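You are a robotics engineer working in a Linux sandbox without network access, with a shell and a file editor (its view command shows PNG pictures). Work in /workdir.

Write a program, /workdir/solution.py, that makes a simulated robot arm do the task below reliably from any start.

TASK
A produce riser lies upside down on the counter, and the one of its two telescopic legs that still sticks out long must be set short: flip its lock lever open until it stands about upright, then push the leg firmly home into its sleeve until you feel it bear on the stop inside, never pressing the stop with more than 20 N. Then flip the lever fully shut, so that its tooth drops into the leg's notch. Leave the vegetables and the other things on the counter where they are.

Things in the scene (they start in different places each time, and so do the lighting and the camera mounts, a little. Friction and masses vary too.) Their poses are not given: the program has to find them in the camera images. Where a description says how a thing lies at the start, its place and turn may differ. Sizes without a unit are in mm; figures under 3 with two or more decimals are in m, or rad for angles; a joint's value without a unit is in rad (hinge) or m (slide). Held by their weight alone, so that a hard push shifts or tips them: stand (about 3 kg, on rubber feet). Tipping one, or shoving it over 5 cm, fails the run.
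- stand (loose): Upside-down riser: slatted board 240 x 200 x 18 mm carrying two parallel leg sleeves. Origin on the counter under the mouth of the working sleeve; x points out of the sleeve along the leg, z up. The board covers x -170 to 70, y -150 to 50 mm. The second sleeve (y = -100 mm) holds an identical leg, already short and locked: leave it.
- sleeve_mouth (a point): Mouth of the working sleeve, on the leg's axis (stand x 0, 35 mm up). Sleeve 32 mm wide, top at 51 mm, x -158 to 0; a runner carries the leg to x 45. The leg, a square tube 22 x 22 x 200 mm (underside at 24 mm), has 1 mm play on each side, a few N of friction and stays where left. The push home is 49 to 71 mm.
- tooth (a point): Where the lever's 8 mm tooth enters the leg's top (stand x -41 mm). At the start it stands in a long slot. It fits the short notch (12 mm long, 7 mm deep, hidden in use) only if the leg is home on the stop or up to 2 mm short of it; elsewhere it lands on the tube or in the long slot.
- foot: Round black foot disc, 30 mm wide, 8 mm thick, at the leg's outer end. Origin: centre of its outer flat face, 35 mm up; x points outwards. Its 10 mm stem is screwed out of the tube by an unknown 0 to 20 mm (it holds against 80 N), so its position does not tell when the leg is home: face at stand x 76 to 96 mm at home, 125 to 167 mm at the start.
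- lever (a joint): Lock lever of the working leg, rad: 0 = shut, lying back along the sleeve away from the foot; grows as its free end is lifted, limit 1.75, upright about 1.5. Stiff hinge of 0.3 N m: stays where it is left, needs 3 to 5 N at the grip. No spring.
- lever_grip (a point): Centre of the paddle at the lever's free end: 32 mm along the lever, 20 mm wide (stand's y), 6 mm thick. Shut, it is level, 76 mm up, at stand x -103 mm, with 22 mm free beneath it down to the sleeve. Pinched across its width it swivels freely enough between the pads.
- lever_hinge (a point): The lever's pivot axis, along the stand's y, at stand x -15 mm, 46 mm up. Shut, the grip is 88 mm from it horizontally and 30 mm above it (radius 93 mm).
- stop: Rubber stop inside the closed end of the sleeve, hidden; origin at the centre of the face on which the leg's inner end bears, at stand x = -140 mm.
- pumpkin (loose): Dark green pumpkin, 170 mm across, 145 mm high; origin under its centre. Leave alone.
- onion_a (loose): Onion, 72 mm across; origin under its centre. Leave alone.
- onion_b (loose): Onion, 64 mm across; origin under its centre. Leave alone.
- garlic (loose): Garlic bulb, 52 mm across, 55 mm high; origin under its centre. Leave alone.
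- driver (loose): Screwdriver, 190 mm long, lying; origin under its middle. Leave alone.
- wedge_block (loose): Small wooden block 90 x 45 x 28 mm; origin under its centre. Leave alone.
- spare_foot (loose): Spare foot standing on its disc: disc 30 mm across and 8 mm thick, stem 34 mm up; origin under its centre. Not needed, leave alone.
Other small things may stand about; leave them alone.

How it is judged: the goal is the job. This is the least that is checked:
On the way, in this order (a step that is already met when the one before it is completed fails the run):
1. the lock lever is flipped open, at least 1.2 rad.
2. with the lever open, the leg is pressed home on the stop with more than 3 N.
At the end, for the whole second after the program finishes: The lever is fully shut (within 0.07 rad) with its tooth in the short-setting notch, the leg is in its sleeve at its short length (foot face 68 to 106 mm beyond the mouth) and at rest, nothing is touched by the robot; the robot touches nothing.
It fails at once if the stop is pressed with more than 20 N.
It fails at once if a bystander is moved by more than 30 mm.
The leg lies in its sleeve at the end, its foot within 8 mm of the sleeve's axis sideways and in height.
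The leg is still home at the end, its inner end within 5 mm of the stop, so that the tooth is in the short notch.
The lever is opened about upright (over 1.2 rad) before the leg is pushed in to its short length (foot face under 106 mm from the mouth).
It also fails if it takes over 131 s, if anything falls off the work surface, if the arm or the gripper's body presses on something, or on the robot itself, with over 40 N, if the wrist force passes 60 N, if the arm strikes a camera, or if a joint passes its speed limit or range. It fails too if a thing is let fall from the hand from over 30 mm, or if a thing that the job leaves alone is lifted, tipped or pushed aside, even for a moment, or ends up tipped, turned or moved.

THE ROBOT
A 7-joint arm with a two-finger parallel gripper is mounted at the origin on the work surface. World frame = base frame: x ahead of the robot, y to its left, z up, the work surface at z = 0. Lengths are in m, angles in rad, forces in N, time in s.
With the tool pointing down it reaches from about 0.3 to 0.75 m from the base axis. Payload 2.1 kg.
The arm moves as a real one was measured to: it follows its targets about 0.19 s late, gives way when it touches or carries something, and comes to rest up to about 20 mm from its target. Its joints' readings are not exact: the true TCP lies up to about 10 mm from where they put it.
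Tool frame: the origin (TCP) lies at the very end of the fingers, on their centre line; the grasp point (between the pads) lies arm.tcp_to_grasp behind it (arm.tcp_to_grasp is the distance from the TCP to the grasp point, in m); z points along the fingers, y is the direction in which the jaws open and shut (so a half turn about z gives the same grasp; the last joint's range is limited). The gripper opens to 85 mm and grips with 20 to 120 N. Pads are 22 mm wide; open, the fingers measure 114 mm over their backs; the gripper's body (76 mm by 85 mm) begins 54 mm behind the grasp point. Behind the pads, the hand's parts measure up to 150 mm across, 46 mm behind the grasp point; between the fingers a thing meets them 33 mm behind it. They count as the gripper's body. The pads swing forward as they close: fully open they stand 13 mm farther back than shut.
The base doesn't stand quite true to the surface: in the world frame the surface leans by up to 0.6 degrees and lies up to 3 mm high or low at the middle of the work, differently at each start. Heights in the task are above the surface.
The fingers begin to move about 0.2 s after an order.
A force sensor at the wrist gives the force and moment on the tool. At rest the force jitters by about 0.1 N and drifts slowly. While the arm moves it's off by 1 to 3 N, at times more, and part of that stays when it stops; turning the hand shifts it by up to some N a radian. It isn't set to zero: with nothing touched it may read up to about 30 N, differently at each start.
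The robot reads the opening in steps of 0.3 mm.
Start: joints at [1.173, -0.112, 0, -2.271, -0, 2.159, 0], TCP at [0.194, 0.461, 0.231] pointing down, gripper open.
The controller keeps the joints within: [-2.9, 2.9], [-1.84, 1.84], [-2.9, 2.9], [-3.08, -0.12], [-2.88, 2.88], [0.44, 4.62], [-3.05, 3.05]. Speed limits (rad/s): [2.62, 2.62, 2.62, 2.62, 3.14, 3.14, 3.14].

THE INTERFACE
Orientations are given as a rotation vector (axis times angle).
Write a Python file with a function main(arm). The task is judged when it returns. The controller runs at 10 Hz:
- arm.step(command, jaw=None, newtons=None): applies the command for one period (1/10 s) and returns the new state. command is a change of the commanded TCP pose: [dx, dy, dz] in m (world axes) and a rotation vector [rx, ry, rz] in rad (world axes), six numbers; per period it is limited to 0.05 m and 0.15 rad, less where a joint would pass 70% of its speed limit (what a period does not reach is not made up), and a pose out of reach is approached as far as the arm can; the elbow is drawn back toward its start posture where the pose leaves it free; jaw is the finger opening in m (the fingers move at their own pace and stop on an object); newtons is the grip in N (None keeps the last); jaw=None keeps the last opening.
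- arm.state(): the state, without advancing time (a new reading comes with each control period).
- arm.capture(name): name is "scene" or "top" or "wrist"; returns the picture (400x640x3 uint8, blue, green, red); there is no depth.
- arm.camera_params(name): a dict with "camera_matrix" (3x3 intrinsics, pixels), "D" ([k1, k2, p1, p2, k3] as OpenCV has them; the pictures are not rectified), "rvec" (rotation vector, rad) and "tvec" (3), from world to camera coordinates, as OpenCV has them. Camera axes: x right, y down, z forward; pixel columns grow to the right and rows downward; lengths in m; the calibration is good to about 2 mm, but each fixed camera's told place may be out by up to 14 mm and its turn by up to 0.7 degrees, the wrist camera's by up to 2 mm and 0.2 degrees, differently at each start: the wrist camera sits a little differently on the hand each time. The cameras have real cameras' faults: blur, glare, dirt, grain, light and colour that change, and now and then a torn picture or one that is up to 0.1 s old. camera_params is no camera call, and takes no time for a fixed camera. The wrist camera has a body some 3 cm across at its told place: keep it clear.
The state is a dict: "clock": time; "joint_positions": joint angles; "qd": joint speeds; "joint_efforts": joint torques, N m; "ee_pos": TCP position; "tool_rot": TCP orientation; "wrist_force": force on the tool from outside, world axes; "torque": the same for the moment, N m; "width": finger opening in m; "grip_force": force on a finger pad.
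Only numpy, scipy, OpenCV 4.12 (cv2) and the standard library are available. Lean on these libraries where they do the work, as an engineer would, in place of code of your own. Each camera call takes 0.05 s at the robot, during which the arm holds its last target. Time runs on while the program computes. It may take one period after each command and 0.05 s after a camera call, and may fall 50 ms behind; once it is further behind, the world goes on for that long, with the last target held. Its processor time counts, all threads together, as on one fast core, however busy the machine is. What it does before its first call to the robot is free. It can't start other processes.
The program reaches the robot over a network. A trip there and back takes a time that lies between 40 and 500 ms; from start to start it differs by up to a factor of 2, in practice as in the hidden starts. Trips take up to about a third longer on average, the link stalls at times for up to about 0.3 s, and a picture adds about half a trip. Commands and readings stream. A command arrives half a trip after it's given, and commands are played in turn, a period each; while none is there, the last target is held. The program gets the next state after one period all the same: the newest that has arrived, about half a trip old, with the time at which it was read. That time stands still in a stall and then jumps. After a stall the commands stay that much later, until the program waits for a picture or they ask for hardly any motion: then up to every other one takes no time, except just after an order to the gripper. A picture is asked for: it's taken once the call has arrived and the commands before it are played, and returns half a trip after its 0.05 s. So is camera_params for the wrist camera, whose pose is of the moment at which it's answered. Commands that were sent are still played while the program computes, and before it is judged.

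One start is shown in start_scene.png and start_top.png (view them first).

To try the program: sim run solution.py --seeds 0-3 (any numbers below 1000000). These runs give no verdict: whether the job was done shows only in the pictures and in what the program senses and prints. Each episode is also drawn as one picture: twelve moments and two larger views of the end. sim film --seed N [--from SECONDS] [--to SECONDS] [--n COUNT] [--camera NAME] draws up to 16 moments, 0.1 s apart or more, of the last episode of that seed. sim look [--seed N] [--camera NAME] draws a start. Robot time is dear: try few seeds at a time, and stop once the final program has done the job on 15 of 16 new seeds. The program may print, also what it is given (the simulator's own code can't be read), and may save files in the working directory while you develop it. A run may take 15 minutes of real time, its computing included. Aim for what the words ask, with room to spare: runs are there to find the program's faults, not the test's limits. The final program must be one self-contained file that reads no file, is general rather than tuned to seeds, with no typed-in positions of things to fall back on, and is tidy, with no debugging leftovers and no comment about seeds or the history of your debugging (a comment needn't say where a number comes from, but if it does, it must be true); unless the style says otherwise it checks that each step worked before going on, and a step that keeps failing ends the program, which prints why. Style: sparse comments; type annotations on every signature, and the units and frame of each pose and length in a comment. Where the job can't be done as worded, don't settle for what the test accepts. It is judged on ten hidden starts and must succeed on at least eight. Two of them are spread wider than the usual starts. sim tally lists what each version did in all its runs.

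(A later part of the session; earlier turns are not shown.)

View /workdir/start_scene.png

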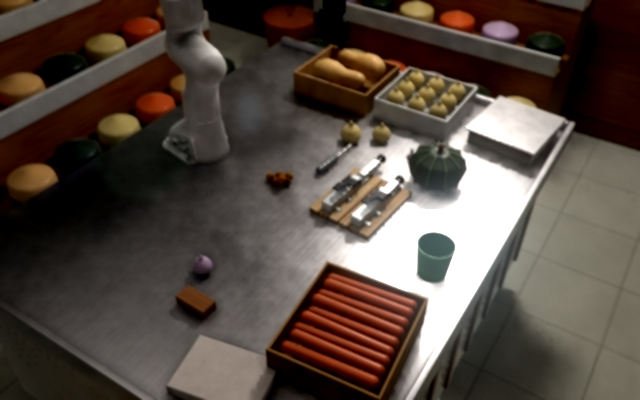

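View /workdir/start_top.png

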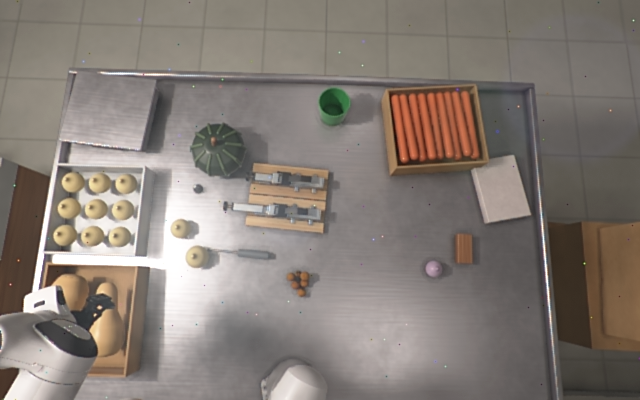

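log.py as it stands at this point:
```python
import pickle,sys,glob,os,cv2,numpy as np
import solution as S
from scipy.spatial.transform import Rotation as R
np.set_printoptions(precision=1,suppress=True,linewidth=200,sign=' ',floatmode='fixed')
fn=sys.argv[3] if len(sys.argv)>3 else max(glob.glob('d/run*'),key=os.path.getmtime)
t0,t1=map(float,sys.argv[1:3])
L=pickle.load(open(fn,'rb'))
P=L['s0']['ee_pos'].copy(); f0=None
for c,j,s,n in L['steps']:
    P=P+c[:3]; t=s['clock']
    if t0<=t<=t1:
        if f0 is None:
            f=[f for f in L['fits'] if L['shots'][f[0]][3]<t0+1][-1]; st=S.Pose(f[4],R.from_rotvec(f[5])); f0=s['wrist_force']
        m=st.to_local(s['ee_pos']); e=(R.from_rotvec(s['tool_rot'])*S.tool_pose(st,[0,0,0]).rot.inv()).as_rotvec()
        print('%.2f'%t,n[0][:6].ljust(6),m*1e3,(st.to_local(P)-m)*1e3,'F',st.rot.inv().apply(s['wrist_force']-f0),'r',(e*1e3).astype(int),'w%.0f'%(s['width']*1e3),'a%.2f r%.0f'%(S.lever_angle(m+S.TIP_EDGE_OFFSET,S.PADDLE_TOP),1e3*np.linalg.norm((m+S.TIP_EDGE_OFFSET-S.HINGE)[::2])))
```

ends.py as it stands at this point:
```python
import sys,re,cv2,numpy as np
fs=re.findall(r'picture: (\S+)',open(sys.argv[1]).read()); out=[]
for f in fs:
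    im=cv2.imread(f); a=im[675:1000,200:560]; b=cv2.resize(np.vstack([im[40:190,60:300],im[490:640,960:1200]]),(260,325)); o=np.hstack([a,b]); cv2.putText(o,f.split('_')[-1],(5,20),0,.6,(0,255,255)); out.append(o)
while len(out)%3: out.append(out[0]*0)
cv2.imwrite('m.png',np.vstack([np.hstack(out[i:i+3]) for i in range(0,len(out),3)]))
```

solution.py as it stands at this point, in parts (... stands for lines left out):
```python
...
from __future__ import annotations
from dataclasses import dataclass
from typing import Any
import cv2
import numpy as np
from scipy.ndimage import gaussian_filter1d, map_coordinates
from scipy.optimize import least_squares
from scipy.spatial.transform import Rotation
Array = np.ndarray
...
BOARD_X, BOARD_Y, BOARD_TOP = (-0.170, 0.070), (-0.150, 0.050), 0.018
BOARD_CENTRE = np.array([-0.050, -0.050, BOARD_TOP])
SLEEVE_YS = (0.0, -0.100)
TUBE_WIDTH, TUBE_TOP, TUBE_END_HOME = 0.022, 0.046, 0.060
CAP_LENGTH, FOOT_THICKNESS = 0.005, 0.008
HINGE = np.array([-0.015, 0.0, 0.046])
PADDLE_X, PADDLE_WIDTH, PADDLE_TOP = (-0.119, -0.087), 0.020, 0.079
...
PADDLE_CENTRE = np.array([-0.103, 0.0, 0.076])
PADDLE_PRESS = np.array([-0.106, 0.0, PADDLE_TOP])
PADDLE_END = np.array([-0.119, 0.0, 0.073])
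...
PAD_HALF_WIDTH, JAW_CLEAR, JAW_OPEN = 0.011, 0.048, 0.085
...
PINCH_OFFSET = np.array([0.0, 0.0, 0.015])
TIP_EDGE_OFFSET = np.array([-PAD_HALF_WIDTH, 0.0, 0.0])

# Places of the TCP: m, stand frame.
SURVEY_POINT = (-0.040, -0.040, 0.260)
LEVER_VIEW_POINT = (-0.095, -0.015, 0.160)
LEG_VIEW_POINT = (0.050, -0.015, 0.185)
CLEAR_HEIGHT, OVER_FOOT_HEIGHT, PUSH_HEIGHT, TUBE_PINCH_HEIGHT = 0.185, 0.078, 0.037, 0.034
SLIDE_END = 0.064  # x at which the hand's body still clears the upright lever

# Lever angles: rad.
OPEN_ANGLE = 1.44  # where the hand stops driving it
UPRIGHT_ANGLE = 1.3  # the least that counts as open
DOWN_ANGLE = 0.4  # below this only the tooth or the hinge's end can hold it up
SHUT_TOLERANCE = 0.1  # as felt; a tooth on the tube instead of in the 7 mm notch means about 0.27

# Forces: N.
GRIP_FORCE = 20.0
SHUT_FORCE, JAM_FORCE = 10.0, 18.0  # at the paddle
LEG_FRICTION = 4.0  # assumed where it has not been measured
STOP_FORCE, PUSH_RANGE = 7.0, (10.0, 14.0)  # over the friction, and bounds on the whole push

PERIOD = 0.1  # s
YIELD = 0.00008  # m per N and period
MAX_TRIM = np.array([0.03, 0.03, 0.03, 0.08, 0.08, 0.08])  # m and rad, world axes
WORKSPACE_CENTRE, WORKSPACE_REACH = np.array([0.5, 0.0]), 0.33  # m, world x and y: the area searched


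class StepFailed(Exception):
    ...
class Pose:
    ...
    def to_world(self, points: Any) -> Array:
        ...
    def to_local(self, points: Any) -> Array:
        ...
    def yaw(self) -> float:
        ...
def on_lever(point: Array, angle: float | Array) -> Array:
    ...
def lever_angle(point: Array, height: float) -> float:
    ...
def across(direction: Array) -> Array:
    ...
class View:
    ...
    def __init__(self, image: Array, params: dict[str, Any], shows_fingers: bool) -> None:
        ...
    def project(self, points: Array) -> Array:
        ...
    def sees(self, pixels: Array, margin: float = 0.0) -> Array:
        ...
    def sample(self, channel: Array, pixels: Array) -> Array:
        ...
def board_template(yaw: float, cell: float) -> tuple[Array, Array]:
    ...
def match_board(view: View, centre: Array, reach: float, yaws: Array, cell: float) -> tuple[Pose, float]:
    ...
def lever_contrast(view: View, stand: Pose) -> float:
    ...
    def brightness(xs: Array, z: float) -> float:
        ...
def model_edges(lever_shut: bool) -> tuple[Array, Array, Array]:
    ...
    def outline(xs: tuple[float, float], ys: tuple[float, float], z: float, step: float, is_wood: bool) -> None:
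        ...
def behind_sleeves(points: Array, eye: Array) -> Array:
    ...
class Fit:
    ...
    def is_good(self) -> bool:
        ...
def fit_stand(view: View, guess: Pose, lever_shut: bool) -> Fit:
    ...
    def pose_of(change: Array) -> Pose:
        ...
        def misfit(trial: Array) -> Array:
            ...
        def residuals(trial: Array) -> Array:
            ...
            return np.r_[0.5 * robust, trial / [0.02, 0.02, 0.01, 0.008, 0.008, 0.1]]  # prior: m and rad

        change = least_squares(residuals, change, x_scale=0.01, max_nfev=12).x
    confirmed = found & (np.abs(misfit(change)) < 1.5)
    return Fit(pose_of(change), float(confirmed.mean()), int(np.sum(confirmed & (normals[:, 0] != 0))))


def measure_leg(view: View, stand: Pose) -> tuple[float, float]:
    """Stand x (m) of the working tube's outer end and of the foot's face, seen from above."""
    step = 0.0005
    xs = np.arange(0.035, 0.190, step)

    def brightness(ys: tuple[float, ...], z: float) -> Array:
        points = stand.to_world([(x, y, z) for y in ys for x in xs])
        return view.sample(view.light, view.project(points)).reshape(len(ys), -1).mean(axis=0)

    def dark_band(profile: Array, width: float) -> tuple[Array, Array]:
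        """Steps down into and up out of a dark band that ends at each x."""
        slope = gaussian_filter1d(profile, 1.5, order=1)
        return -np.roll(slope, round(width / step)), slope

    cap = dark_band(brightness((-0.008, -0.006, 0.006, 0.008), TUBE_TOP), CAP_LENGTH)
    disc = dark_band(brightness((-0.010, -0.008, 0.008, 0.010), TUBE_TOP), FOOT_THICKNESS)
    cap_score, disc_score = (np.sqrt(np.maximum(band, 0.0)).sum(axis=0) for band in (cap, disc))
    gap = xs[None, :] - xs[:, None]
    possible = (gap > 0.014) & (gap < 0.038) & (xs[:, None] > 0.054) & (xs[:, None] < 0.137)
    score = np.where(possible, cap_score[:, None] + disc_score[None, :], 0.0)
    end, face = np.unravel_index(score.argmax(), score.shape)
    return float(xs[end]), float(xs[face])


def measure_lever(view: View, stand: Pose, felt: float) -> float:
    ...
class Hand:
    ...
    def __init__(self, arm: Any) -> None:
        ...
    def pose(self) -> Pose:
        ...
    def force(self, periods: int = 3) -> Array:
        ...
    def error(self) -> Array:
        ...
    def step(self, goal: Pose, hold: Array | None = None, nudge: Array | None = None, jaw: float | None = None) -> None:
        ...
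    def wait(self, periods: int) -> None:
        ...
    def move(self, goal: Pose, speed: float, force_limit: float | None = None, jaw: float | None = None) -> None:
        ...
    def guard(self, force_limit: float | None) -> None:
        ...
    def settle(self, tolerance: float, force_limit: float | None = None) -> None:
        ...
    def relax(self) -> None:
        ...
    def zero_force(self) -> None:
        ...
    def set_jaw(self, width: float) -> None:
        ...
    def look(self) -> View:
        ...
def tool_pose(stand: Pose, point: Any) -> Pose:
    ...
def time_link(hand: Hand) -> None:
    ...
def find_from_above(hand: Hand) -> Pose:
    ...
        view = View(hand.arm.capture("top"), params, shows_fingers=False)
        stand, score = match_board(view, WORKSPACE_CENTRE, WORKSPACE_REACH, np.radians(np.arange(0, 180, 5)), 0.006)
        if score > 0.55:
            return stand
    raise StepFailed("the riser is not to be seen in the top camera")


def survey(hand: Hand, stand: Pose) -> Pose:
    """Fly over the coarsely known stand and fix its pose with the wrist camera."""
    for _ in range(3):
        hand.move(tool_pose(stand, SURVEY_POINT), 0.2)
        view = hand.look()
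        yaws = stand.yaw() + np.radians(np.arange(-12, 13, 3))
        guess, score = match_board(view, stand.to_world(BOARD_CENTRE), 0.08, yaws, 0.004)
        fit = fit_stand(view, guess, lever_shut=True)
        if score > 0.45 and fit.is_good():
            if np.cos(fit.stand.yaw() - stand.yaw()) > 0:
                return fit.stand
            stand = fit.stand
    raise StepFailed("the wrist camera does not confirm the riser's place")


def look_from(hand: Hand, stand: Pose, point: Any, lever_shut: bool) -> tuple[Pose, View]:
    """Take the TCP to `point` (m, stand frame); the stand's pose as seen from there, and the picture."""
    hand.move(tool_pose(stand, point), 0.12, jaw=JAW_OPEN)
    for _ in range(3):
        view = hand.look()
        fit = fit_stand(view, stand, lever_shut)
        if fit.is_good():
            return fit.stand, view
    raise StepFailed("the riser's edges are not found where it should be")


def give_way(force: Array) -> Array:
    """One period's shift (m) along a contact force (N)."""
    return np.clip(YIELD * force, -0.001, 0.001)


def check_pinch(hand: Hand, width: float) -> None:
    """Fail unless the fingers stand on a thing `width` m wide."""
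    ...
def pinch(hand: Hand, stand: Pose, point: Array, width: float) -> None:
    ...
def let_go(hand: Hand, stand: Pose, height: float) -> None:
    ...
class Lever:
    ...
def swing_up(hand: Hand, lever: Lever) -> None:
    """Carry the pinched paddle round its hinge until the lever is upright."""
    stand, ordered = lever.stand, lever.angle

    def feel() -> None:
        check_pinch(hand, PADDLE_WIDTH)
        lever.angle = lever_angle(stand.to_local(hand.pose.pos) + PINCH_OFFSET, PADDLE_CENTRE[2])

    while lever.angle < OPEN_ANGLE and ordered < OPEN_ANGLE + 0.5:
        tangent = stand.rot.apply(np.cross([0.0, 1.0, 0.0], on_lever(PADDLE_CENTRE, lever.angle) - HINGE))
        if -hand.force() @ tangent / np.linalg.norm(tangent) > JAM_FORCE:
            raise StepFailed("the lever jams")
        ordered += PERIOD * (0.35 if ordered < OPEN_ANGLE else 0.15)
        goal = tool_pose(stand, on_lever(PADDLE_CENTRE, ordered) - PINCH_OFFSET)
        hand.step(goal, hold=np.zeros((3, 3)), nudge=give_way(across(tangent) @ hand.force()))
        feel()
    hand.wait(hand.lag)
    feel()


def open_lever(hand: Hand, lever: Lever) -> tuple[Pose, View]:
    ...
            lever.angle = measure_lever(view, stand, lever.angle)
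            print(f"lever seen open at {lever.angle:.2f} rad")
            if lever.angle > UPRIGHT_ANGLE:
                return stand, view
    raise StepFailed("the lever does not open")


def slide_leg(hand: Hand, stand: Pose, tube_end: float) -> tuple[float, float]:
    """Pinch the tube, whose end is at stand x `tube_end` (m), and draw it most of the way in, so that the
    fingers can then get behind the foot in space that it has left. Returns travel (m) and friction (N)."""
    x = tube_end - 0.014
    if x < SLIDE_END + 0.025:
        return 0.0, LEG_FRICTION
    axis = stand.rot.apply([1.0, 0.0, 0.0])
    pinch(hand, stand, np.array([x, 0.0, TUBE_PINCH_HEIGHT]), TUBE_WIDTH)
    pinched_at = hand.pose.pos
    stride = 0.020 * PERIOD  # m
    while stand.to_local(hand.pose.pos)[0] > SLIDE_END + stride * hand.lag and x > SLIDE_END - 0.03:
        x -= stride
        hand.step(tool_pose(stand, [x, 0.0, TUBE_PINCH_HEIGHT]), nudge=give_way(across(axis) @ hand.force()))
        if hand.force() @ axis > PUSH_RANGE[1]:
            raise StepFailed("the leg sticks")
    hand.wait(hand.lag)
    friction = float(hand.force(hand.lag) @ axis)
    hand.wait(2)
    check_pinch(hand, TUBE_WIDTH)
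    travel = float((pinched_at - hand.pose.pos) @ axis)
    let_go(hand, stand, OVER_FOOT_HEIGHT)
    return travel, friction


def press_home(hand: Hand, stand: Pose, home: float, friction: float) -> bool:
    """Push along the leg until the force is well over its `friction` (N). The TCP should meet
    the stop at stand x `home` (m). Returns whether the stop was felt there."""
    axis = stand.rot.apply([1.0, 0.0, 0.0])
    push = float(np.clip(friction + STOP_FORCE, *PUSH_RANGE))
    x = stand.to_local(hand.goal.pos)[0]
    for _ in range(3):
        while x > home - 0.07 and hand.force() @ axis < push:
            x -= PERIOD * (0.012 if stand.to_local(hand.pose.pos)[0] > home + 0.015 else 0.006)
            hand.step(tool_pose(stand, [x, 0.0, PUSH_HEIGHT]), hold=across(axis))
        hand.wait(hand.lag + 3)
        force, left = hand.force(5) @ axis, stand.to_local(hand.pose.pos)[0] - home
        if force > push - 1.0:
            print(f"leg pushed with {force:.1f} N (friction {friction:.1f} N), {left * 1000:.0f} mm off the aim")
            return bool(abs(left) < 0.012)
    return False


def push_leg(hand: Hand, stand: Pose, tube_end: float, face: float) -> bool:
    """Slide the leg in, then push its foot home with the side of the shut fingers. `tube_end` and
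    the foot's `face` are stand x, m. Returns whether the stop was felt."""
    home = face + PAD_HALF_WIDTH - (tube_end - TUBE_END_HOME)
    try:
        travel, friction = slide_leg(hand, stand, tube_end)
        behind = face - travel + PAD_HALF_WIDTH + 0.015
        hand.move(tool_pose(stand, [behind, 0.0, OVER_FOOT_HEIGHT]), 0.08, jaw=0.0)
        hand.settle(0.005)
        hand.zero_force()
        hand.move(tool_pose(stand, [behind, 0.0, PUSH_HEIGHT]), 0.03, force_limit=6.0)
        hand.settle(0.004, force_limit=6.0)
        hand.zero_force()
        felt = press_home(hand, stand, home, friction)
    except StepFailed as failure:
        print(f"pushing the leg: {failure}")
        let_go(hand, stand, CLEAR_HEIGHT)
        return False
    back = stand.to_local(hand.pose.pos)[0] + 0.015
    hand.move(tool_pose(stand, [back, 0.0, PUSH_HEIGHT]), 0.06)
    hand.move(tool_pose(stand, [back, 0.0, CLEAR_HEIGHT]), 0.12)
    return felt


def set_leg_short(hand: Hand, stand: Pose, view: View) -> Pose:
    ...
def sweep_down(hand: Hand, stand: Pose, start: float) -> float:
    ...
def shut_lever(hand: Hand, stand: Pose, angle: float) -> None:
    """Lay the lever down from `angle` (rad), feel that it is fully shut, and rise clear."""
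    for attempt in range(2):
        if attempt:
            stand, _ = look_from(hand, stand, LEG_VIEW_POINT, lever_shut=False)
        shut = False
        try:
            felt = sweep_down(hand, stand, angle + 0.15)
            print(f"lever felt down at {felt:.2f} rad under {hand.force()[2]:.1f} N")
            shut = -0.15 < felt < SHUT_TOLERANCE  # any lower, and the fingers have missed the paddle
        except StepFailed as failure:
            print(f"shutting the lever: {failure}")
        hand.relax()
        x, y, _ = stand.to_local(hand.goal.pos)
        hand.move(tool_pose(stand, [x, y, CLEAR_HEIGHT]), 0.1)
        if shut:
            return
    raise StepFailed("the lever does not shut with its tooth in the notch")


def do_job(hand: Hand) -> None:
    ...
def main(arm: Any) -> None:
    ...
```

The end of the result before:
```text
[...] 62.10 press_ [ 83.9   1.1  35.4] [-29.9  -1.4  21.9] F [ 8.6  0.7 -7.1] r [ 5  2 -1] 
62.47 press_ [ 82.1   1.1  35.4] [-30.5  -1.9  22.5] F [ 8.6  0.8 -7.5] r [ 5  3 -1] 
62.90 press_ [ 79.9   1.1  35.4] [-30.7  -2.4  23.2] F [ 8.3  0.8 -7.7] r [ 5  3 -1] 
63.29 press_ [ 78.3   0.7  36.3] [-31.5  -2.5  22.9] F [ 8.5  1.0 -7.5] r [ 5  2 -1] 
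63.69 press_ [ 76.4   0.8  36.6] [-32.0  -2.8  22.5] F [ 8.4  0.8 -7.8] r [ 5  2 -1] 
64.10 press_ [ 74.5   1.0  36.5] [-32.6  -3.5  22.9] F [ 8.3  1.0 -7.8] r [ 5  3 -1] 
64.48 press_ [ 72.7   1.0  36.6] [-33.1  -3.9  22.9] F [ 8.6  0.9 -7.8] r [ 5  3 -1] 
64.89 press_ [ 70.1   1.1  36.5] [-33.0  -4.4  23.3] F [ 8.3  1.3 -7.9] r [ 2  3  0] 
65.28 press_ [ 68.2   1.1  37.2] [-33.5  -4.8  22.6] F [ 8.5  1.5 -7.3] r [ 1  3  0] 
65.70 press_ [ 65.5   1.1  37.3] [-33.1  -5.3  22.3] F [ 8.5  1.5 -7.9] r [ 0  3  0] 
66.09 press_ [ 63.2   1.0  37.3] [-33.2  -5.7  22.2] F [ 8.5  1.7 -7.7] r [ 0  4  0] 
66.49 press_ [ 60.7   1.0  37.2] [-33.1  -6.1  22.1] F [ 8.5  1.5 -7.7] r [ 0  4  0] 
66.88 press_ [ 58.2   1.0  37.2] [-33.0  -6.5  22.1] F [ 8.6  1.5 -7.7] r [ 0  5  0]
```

```bash
cd /workdir; python3 - <<'E'
s=open('solution.py').read()
a=s.index('def press_home'); b=s.index('def push_leg')
s=s[:a]+'''def press_home(hand: Hand, stand: Pose, home: float) -> bool:
    """Push along the leg until the force is well over its sliding friction, or the stand begins to slide.
    The TCP should meet the stop at about stand x `home` (m). Returns whether the stop was felt there."""
    axis = stand.rot.apply([1.0, 0.0, 0.0])
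    x = stand.to_local(hand.goal.pos)[0]
    trail = []  # TCP x (m) and force (N) on the way
    friction, bearing_at = LEAST_FRICTION, None
    while x > home - 0.06:
        at, force = stand.to_local(hand.pose.pos)[0], hand.force() @ axis
        if bearing_at is None:
            trail.append((at, force))
            sliding = [felt for place, felt in trail if at + 0.002 < place < at + 0.008]
            friction = max(float(np.median(sliding or [0.0])), LEAST_FRICTION)
            if force > friction + 2.0 and at < home + 0.012:
                bearing_at = at
        elif force > friction + STOP_FORCE:
            break
        elif at < bearing_at - 0.002:
            if force > friction + LEAST_STOP_FORCE:  # the stand itself is sliding
                break
            bearing_at = None
        if force > MAX_PUSH or at < home - 0.010:
            break
        if bearing_at is None:
            x -= PERIOD * (0.012 if at > home + 0.015 else 0.006)
            hand.step(tool_pose(stand, [x, 0.0, PUSH_HEIGHT]), hold=across(axis))
        else:  # holding the line now would lift or twist the stand
            x -= PERIOD * 0.004
            hand.step(tool_pose(stand, [x, 0.0, PUSH_HEIGHT]), nudge=give_way(across(axis) @ hand.force()))
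    hand.wait(hand.lag + 3)
    force, off = hand.force(5) @ axis, stand.to_local(hand.pose.pos)[0] - home
    print(f"leg pushed with {force:.1f} N (friction {friction:.1f} N), {off * 1000:.0f} mm off the aim")
    return bool(bearing_at is not None and force > friction + LEAST_STOP_FORCE)


'''+s[b:]
s=s.replace('''LEG_FRICTION = 4.0  # assumed where it has not been measured
STOP_FORCE, PUSH_RANGE = 7.0, (10.0, 14.0)  # over the friction, and bounds on the whole push
''','''LEAST_FRICTION, MAX_PUSH = 1.5, 14.0  # along the leg
STOP_FORCE, LEAST_STOP_FORCE = 6.0, 4.0  # over the leg's friction: aimed at, and the least that counts
''').replace("PUSH_RANGE[1]","MAX_PUSH")
s=s.replace("tube_end: float) -> tuple[float, float]:\n    \"\"\"Pinch","tube_end: float) -> float:\n    \"\"\"Pinch").replace("Returns travel (m) and friction (N).","Returns the travel (m).").replace("return 0.0, LEG_FRICTION","return 0.0")
s=s.replace('''    hand.wait(hand.lag)
    friction = float(hand.force(hand.lag) @ axis)
    hand.wait(2)
''','''    hand.wait(hand.lag + 2)
''').replace("return travel, friction","return travel").replace("travel, friction = slide_leg","travel = slide_leg").replace("press_home(hand, stand, home, friction)","press_home(hand, stand, home)").replace("stride = 0.020","stride = 0.014").replace("x > SLIDE_END - 0.03","x > SLIDE_END - 0.02")
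a=s.index('def survey'); b=s.index('def give_way')
s=s[:a]+'''def survey(hand: Hand, stand: Pose) -> Pose:
    """Fly over the coarsely known stand and fix its pose with the wrist camera."""
    for _ in range(3):
        hand.move(tool_pose(stand, SURVEY_POINT), 0.2)
        fit = search_stand(hand.look(), stand, lever_shut=True)
        if fit.is_good():
            if np.cos(fit.stand.yaw() - stand.yaw()) > 0:
                return fit.stand
            stand = fit.stand
    raise StepFailed("the wrist camera does not confirm the riser's place")


def look_from(hand: Hand, stand: Pose, point: Any, lever_shut: bool) -> tuple[Pose, View]:
    """Take the TCP to `point` (m, stand frame); the stand's pose as seen from there, and the picture."""
    for _ in range(3):
        hand.move(tool_pose(stand, point), 0.12, jaw=JAW_OPEN)
        view = hand.look()
        fit = fit_stand(view, stand, lever_shut)
        if fit.is_good():
            return fit.stand, view
        hand.move(tool_pose(stand, SURVEY_POINT), 0.12)  # it may have been shifted
        fit = search_stand(hand.look(), stand, lever_shut)
        if fit.is_good() and np.cos(fit.stand.yaw() - stand.yaw()) > 0:
            stand = fit.stand
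    raise StepFailed("the riser's edges are not found where it should be")


'''+s[b:]
s=s.replace('''def measure_leg''','''def search_stand(view: View, near: Pose, lever_shut: bool) -> Fit:
    """Find the stand in a wrist picture of the whole board, up to 0.08 m and 0.2 rad from `near`."""
    yaws = near.yaw() + np.radians(np.arange(-12, 13, 3))
    guess, score = match_board(view, near.to_world(BOARD_CENTRE), 0.08, yaws, 0.004)
    return fit_stand(view, guess, lever_shut) if score > 0.45 else Fit(guess, 0.0, 0)


def measure_leg''',1)
open('solution.py','w').write(s)
E
awk 'length>120' solution.py; cat solution.py tail.py > dev.py; sim run dev.py --seeds 3001-3002 | tee r.txt; for f in $(grep -o 'd/run.*pkl' r.txt); do echo $f; python3 log.py 38 72 $f | grep -E 'slide|press' | awk 'NR%4==0' | cut -c1-75; done
```

```text
seed 3001: ran (84.73 s, 0.05 s of it while the program computed)
  peaks (forces smoothed over 0.04 s; joint_speed as a share of its limit): {'wrist_N': 15.17, 'joint_speed': 0.18}
  printed:
    fit 0.90 96 [0.5351 0.0578 0.0096] [ 1.7651 -0.0128 -0.0145]
    fit 0.91 56 [0.5318 0.0601 0.0098] [ 1.7698 -0.0102 -0.0127]
    fit 0.96 34 [0.5364 0.0612 0.015 ] [ 1.7702 -0.0006  0.0001]
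    lever seen open at 1.46 rad
    leg pushed with 8.5 N (friction 1.5 N), 2 mm off the aim
    fit 0.94 32 [0.5364 0.0616 0.0153] [1.7715 0.     0.0001]
    leg seen 0.0 mm from home
    lever felt down at -0.09 rad under 14.2 N
    done: the leg is short and locked
    d/run_221800675.pkl
seed 3002: ran (87.44 s, 0.1 s of it while the program computed)
  peaks (forces smoothed over 0.04 s; joint_speed as a share of its limit): {'wrist_N': 16.8, 'joint_speed': 0.19}
  printed:
    fit 0.81 76 [0.6187 0.0284 0.0107] [ 1.5197 -0.0143 -0.0113]
    fit 0.87 52 [0.6157 0.0294 0.0092] [ 1.5248 -0.0118 -0.0193]
    fit 0.91 29 [0.6204 0.0296 0.0144] [ 1.5208  0.0011 -0.0025]
    lever seen open at 1.48 rad
    leg pushed with 8.3 N (friction 1.5 N), 1 mm off the aim
    fit 0.95 33 [0.6208 0.0296 0.0138] [ 1.5265 -0.0003 -0.0012]
    leg seen 0.0 mm from home
    lever felt down at -0.08 rad under 15.4 N
    done: the leg is short and locked
    d/run_221809606.pkl
seed 3001 drawn, picture: /workdir/pics/film_30_3001.png
seed 3002 drawn, picture: /workdir/pics/film_30_3002.png
2 run
d/run_221800675.pkl
40.08 slide_ [96.3 -0.8 33.8] [-6.1 -7.6  0.1] F [ 0.1  0.7  1.5] r [ 0 -3 
40.48 slide_ [95.4 -1.0 33.9] [-10.8  -7.2   0.4] F [ 1.1  0.6  1.2] r [ 0 
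40.87 slide_ [90.9 -1.3 33.9] [-11.9  -6.7   0.8] F [ 1.0  0.3  0.7] r [-1 
41.26 slide_ [89.2 -1.5 33.9] [-15.8  -6.3   1.1] F [ 2.1  2.0  1.6] r [ -2
41.68 slide_ [87.7 -1.6 33.9] [-19.9  -5.4   1.5] F [ 3.5  3.7  2.3] r [ -3
42.02 slide_ [86.0 -1.5 33.7] [-23.8  -4.3   2.4] F [ 4.5  4.5  3.9] r [ -3
42.46 slide_ [82.5 -1.4 33.5] [-25.9  -2.9   3.9] F [ 6.0  5.8  6.5] r [ -3
42.84 slide_ [77.1 -0.9 33.6] [-26.1  -1.5   5.7] F [ 5.3  5.7  5.5] r [ -4
52.56 press_ [124.3  -1.1  37.5] [-3.5 -6.9 -0.8] F [-0.1 -0.2  0.5] r [-1 
52.98 press_ [123.8  -1.2  37.5] [-7.8 -6.2 -1.0] F [-0.2  0.0  0.5] r [-1 
53.37 press_ [120.2  -1.9  37.3] [-9.0 -4.8 -1.0] F [ 0.2 -0.1  0.2] r [-3 
53.77 press_ [116.5  -2.3  37.3] [-10.1  -3.4  -1.0] F [ 0.0  0.3  0.1] r [
54.13 press_ [113.7  -2.7  37.3] [-12.1  -1.8  -1.2] F [ 0.4  0.2  0.3] r [
54.58 press_ [111.0  -2.8  37.1] [-14.2  -0.5  -1.0] F [ 1.6  0.4  1.6] r [
54.98 press_ [104.6  -2.7  36.1] [-10.8   0.5   0.3] F [ 1.2 -0.2  1.2] r [
55.38 press_ [100.0  -2.4  35.3] [-8.6  1.3  1.8] F [ 0.9 -0.0  1.3] r [-6 
55.77 press_ [97.3 -2.2 35.0] [-8.3  2.1  3.0] F [ 2.4  0.4  1.6] r [-6 -2 
56.17 press_ [97.3 -2.2 34.9] [-10.7   3.0   4.0] F [ 2.9  0.4  1.9] r [-5 
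56.57 press_ [97.1 -2.2 35.0] [-12.7   3.8   4.7] F [ 4.0  0.3  2.0] r [-1 
56.98 press_ [97.1 -2.2 35.0] [-14.3   3.9   5.2] F [ 5.3 -0.0  1.2] r [ 1 
57.38 press_ [97.0 -2.1 35.0] [-15.8   3.8   5.5] F [ 5.9 -0.0  0.7] r [ 2 
57.75 press_ [97.0 -2.1 35.1] [-17.4   3.8   5.6] F [ 6.5 -0.1  0.5] r [ 4 
58.17 press_ [97.0 -2.1 35.1] [-18.9   3.7   5.7] F [ 7.4 -0.1  0.4] r [ 5 
d/run_221809606.pkl
41.79 slide_ [97.9 -0.6 34.2] [-5.1 -8.6  0.7] F [-0.5  1.4  1.2] r [ 0 -1 
42.20 slide_ [97.7 -0.7 34.2] [-10.4  -8.2   1.2] F [ 0.9  1.4  1.6] r [ 0 
42.55 slide_ [96.5 -0.9 34.1] [-14.9  -7.4   1.8] F [ 1.8  2.9  1.8] r [ 0 
42.99 slide_ [95.7 -1.2 34.1] [-19.6  -6.1   2.5] F [ 3.1  5.0  2.6] r [-1 
43.39 slide_ [94.1 -1.2 33.8] [-23.7  -4.6   3.7] F [ 4.2  5.8  4.2] r [-2 
43.77 slide_ [90.6 -0.9 33.8] [-25.7  -3.1   5.2] F [ 4.1  5.3  3.8] r [ -4
44.18 slide_ [84.0 -0.4 34.1] [-24.7  -2.0   6.1] F [ 4.1  3.9  2.4] r [ -5
44.60 slide_ [ 75.9   0.1  34.2] [-22.2  -1.5   6.9] F [ 3.0  2.8  1.8] r [
53.69 press_ [126.7  -1.4  38.3] [-2.4 -7.5 -0.6] F [-0.8  0.3  0.1] r [-2 
54.10 press_ [126.5  -1.6  38.2] [-7.0 -6.7 -0.9] F [-0.5  0.3  0.2] r [-2 
54.48 press_ [123.2  -2.9  37.6] [-8.5 -4.2 -0.6] F [-0.3  0.3  0.2] r [-5 
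54.89 press_ [119.2  -4.2  37.5] [-9.3 -1.1 -0.7] F [ 0.1  0.2  0.3] r [ -5
55.30 press_ [114.5  -4.0  35.5] [-9.4  0.5  1.6] F [-0.2  0.2  0.5] r [ -6
55.69 press_ [112.7  -4.3  34.6] [-12.5   2.6   3.6] F [ 1.3  0.2  1.2] r [
56.08 press_ [106.9  -4.5  33.1] [-10.3   4.8   6.8] F [ 0.8  0.3  1.0] r [
56.49 press_ [101.6  -3.9  32.6] [-7.4  6.0  9.4] F [ 0.6  0.1  0.3] r [-6 
56.90 press_ [98.0 -1.7 32.7] [-6.1  4.6 11.0] F [ 0.6  0.0 -0.7] r [-6  0 
57.26 press_ [96.7 -0.5 33.4] [-7.2  3.5 11.8] F [ 1.4 -0.3 -1.4] r [-5  0 
57.67 press_ [96.6 -0.1 33.5] [-9.5  3.1 13.2] F [ 2.9 -0.7 -2.4] r [ 0  0 
58.10 press_ [96.5 -0.1 34.3] [-11.4   2.9  12.8] F [ 3.9 -0.5 -2.8] r [ 3 
58.45 press_ [96.4 -0.0 35.3] [-12.9   2.6  10.8] F [ 4.7 -1.0 -3.3] r [ 4 
58.85 press_ [96.3 -0.0 35.2] [-14.4   2.2   9.8] F [ 5.2 -0.7 -2.9] r [ 6 
59.28 press_ [96.3 -0.0 35.0] [-16.0   1.9   9.1] F [ 5.8 -0.6 -2.7] r [ 8 
59.70 press_ [96.2 -0.0 34.7] [-17.6   1.6   8.5] F [ 6.3 -0.6 -2.6] r [10 
60.10 press_ [96.3 -0.1 34.5] [-19.2   1.3   7.9] F [ 6.8 -0.7 -2.7] r [12
```

```bash
cd /workdir; sed -i 's/0.185, 0.078, 0.037, 0.034/0.185, 0.078, 0.035, 0.032/; s/shut = -0.15 < felt/shut = -0.2 < felt/' solution.py; sim run solution.py --seeds 4000-4007 | tee r1.txt | grep -v drawn; python3 ends.py r1.txt
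```

View /workdir/m.png

```text
seed 4000: ran (80.88 s, 0.07 s of it while the program computed)
  peaks (forces smoothed over 0.04 s; joint_speed as a share of its limit): {'wrist_N': 14.42, 'joint_speed': 0.18}
  printed:
    lever seen open at 1.45 rad
    leg pushed with 9.0 N (friction 1.6 N), 3 mm off the aim
    leg seen 1.0 mm from home
    lever felt down at -0.02 rad under 12.6 N
    done: the leg is short and locked
seed 4001: ran (81.34 s, 0.05 s of it while the program computed)
  peaks (forces smoothed over 0.04 s; joint_speed as a share of its limit): {'wrist_N': 18.53, 'joint_speed': 0.18}
  printed:
    lever seen open at 1.46 rad
    leg pushed with 8.7 N (friction 1.5 N), 1 mm off the aim
    leg seen 0.0 mm from home
    lever felt down at -0.06 rad under 16.1 N
    done: the leg is short and locked
seed 4002: ran (88.95 s)
  peaks (forces smoothed over 0.04 s; joint_speed as a share of its limit): {'wrist_N': 16.6, 'joint_speed': 0.19}
  printed:
    lever seen open at 1.45 rad
    leg pushed with 8.6 N (friction 1.5 N), 3 mm off the aim
    leg seen 0.5 mm from home
    lever felt down at -0.04 rad under 14.4 N
    done: the leg is short and locked
seed 4003: ran (86.76 s, 0.06 s of it while the program computed)
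  peaks (forces smoothed over 0.04 s; joint_speed as a share of its limit): {'wrist_N': 14.84, 'joint_speed': 0.17}
  printed:
    lever seen open at 1.46 rad
    leg pushed with 8.8 N (friction 1.5 N), 5 mm off the aim
    leg seen 1.5 mm from home
    lever felt down at -0.02 rad under 13.9 N
    done: the leg is short and locked
seed 4004: ran (81.38 s, 0.06 s of it while the program computed)
  peaks (forces smoothed over 0.04 s; joint_speed as a share of its limit): {'wrist_N': 18.66, 'joint_speed': 0.18}
  printed:
    lever seen open at 1.46 rad
    leg pushed with 8.5 N (friction 1.5 N), 1 mm off the aim
    leg seen 0.5 mm from home
    lever felt down at -0.02 rad under 15.6 N
    done: the leg is short and locked
seed 4005: ran (90.08 s, 0.05 s of it while the program computed)
  peaks (forces smoothed over 0.04 s; joint_speed as a share of its limit): {'wrist_N': 14.05, 'joint_speed': 0.21}
  printed:
    lever seen open at 1.48 rad
    leg pushed with 8.6 N (friction 1.5 N), 4 mm off the aim
    leg seen 2.0 mm from home
    lever felt down at -0.03 rad under 12.4 N
    done: the leg is short and locked
seed 4006: ran (82.12 s, 0.06 s of it while the program computed)
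  peaks (forces smoothed over 0.04 s; joint_speed as a share of its limit): {'wrist_N': 16.48, 'joint_speed': 0.19}
  printed:
    lever seen open at 1.46 rad
    leg pushed with 8.3 N (friction 1.5 N), 1 mm off the aim
    leg seen 0.5 mm from home
    lever felt down at -0.05 rad under 14.3 N
    done: the leg is short and locked
seed 4007: ran (80.6 s, 0.05 s of it while the program computed)
  peaks (forces smoothed over 0.04 s; joint_speed as a share of its limit): {'wrist_N': 17.73, 'joint_speed': 0.19}
  printed:
    lever seen open at 1.49 rad
    leg pushed with 8.6 N (friction 1.5 N), 2 mm off the aim
    leg seen 1.0 mm from home
    lever felt down at -0.01 rad under 15.5 N
    done: the leg is short and locked
8 run
```

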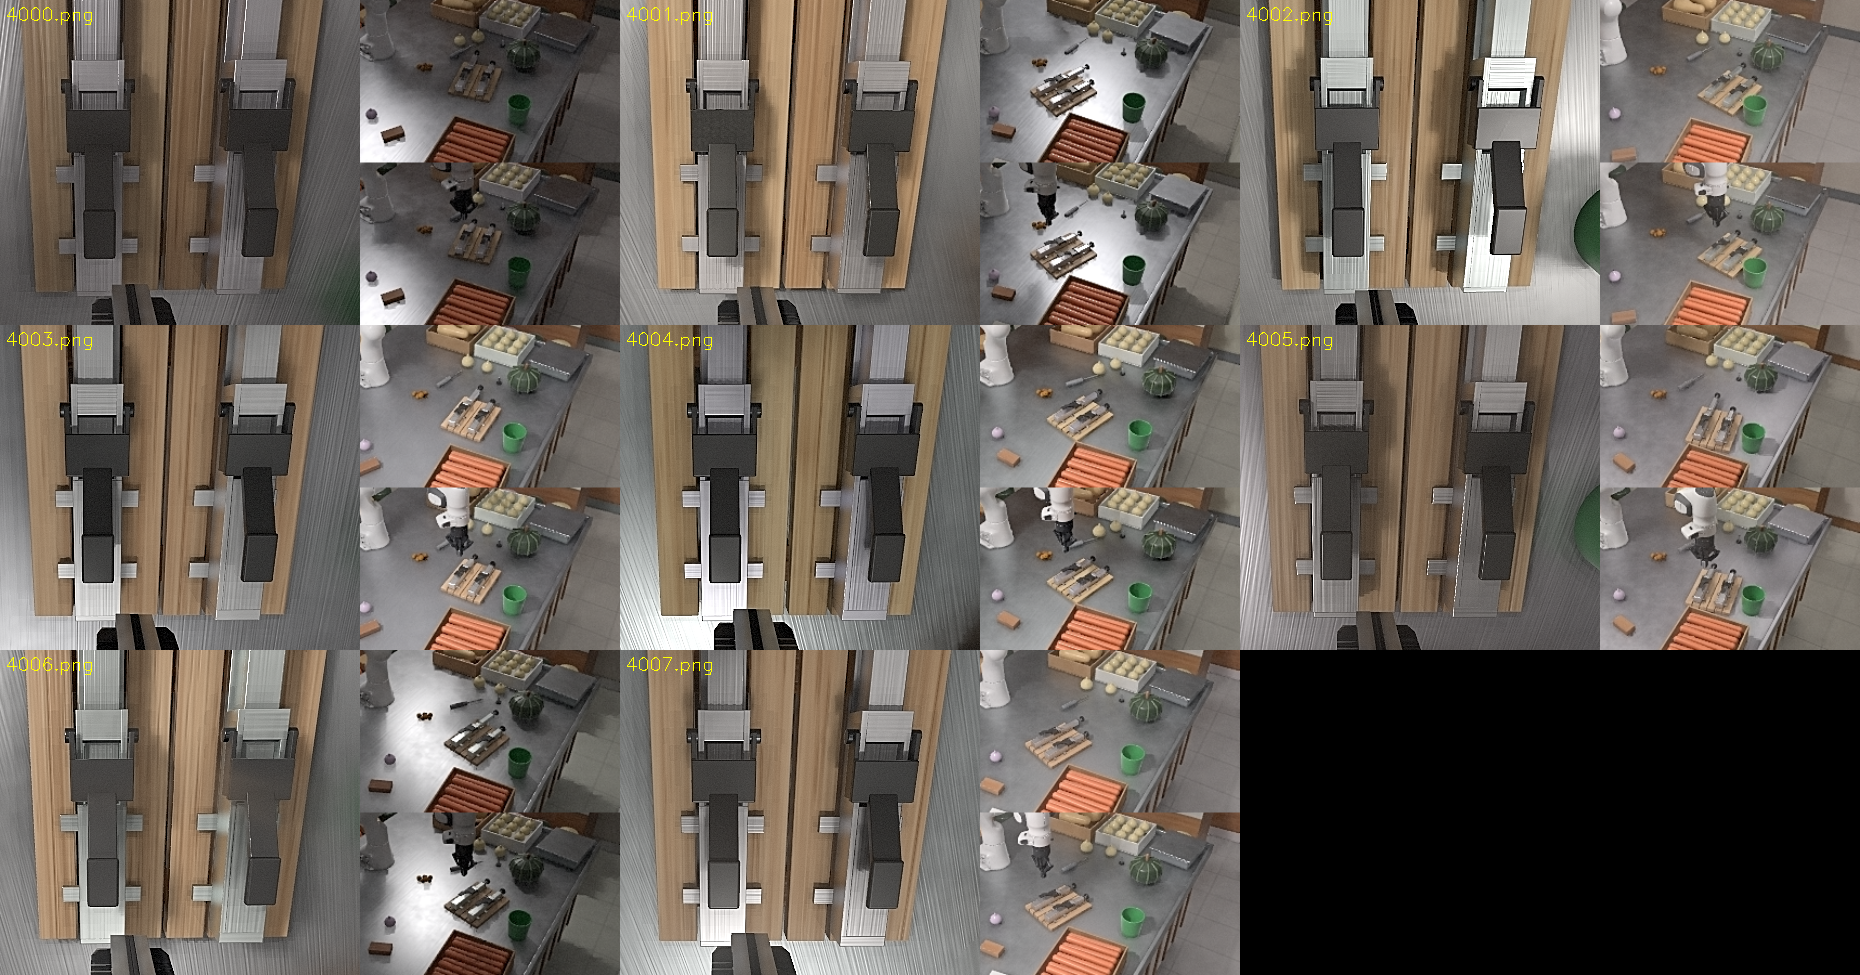

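```bash
cd /workdir; sim run solution.py --seeds 4008-4015 | tee r2.txt | grep -v drawn; python3 ends.py r2.txt
```

View /workdir/m.png

```text
seed 4008: ran (87.05 s, 0.05 s of it while the program computed)
  peaks (forces smoothed over 0.04 s; joint_speed as a share of its limit): {'wrist_N': 14.34, 'joint_speed': 0.19}
  printed:
    lever seen open at 1.47 rad
    leg pushed with 9.6 N (friction 2.2 N), 4 mm off the aim
    leg seen 1.0 mm from home
    lever felt down at -0.02 rad under 12.4 N
    done: the leg is short and locked
seed 4009: ran (82.72 s, 0.07 s of it while the program computed)
  peaks (forces smoothed over 0.04 s; joint_speed as a share of its limit): {'wrist_N': 13.18, 'joint_speed': 0.18}
  printed:
    lever seen open at 1.46 rad
    leg pushed with 9.3 N (friction 2.2 N), 2 mm off the aim
    leg seen 0.5 mm from home
    lever felt down at -0.02 rad under 12.2 N
    done: the leg is short and locked
seed 4010: ran (88.48 s, 0.07 s of it while the program computed)
  peaks (forces smoothed over 0.04 s; joint_speed as a share of its limit): {'wrist_N': 13.79, 'joint_speed': 0.19}
  printed:
    lever seen open at 1.48 rad
    leg pushed with 8.9 N (friction 1.5 N), 4 mm off the aim
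    leg seen 1.5 mm from home
    lever felt down at -0.06 rad under 13.7 N
    done: the leg is short and locked
seed 4011: ran (81.35 s, 0.05 s of it while the program computed)
  peaks (forces smoothed over 0.04 s; joint_speed as a share of its limit): {'wrist_N': 13.61, 'joint_speed': 0.19}
  printed:
    lever seen open at 1.41 rad
    leg pushed with 8.3 N (friction 1.5 N), 3 mm off the aim
    leg seen 0.5 mm from home
    lever felt down at -0.02 rad under 12.7 N
    done: the leg is short and locked
seed 4012: ran (86.3 s, 0.05 s of it while the program computed)
  peaks (forces smoothed over 0.04 s; joint_speed as a share of its limit): {'wrist_N': 18.09, 'joint_speed': 0.18}
  printed:
    lever seen open at 1.44 rad
    leg pushed with 8.6 N (friction 1.5 N), 3 mm off the aim
    leg seen 0.0 mm from home
    lever felt down at 0.00 rad under 15.7 N
    done: the leg is short and locked
seed 4013: ran (82.03 s)
  peaks (forces smoothed over 0.04 s; joint_speed as a share of its limit): {'wrist_N': 12.91, 'joint_speed': 0.18}
  printed:
    lever seen open at 1.43 rad
    leg pushed with 8.6 N (friction 1.5 N), 3 mm off the aim
    leg seen 0.5 mm from home
    lever felt down at -0.02 rad under 11.6 N
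    done: the leg is short and locked
seed 4014: ran (91.63 s, 0.12 s of it while the program computed)
  peaks (forces smoothed over 0.04 s; joint_speed as a share of its limit): {'wrist_N': 14.01, 'joint_speed': 0.22}
  printed:
    lever seen open at 1.47 rad
    leg pushed with 11.3 N (friction 3.7 N), 3 mm off the aim
    leg seen 0.5 mm from home
    lever felt down at -0.06 rad under 12.6 N
    done: the leg is short and locked
seed 4015: ran (80.38 s, 0.05 s of it while the program computed)
  peaks (forces smoothed over 0.04 s; joint_speed as a share of its limit): {'wrist_N': 14.81, 'joint_speed': 0.17}
  printed:
    lever seen open at 1.44 rad
    leg pushed with 8.7 N (friction 1.6 N), 2 mm off the aim
    leg seen 0.5 mm from home
    lever felt down at -0.03 rad under 13.0 N
    done: the leg is short and locked
8 run
```

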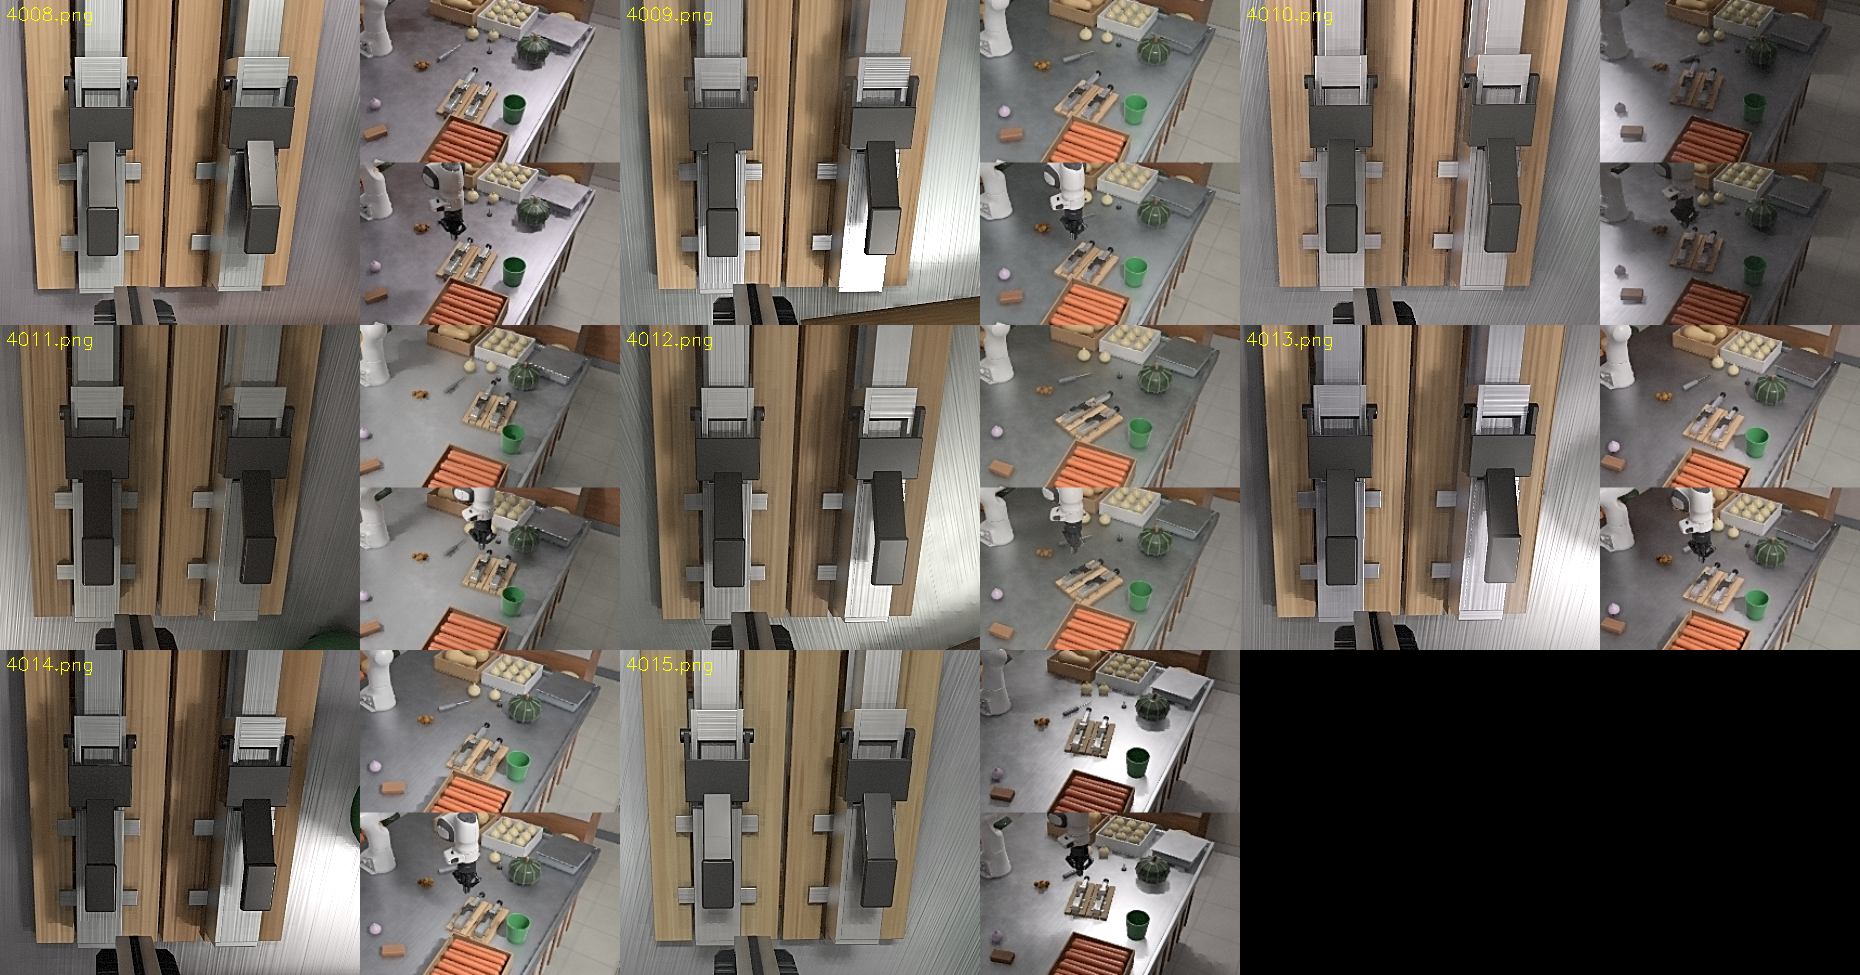

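```bash
cd /workdir; sim tally solution.py; grep -nE "DBG|seed|open\(|pickle" solution.py; python3 - <<'E'
import ast
t=ast.parse(open('solution.py').read())
print([f.name for f in ast.walk(t) if isinstance(f,ast.FunctionDef) and (f.returns is None or any(a.annotation is None and a.arg!='self' for a in f.args.args))])
used={n.id for n in ast.walk(t) if isinstance(n,ast.Name) and isinstance(n.ctx,ast.Load)}
print({n.id for s in t.body if isinstance(s,ast.Assign) for n in ast.walk(s) if isinstance(n,ast.Name)}-used,[f.name for f in t.body if isinstance(f,ast.FunctionDef) and f.name not in used])
E
mkdir -p scratch; mv a?.py p0.py ctl.py vis.py tail.py force.py dev.py show.py log.py ends.py r*.txt m*.png d looks scratch/; rm -rf __pycache__; ls
```

```text
versions 1-2: 2 runs
version 3, dev.py: 1 runs, on seeds 0; peak wrist force 11 N, highest fall 0 mm, largest shift of a thing to be left alone 0 mm
version 4, dev.py: 1 runs, on seeds 0; peak wrist force 16 N, highest fall 0 mm, largest shift of a thing to be left alone 0 mm
version 5, dev.py: 2 runs, on seeds 116,122; peak wrist force 16 N, highest fall 0 mm, largest shift of a thing to be left alone 0 mm
version 6, dev.py: 4 runs, on seeds 123-126; peak wrist force 18 N, highest fall 0 mm, largest shift of a thing to be left alone 0 mm
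version 7, dev.py: 2 runs, on seeds 125-126; peak wrist force 16 N, highest fall 0 mm, largest shift of a thing to be left alone 0 mm
version 8, solution.py: 4 runs, on seeds 2000-2003; peak wrist force 18 N, highest fall 0 mm, largest shift of a thing to be left alone 0 mm
version 9, dev.py: 1 runs, on seeds 2001; peak wrist force 13 N, highest fall 0 mm, largest shift of a thing to be left alone 0 mm
version 10, dev.py: 1 runs, on seeds 122; peak wrist force 17 N, highest fall 0 mm, largest shift of a thing to be left alone 0 mm
version 11, solution.py: 8 runs, on seeds 3000-3007; peak wrist force 16 N, highest fall 0 mm, largest shift of a thing to be left alone 0 mm
version 12, dev.py: 2 runs, on seeds 3001-3002; peak wrist force 12 N, highest fall 0 mm, largest shift of a thing to be left alone 0 mm
version 13, dev.py: 2 runs, on seeds 3001-3002; peak wrist force 17 N, highest fall 0 mm, largest shift of a thing to be left alone 0 mm
version 14, solution.py as it stands: 16 runs, on seeds 4000-4015; peak wrist force 19 N, highest fall 0 mm, largest shift of a thing to be left alone 0 mm
[]
set() ['main']
pics
scratch
solution.py
start_scene.png
start_top.png
```

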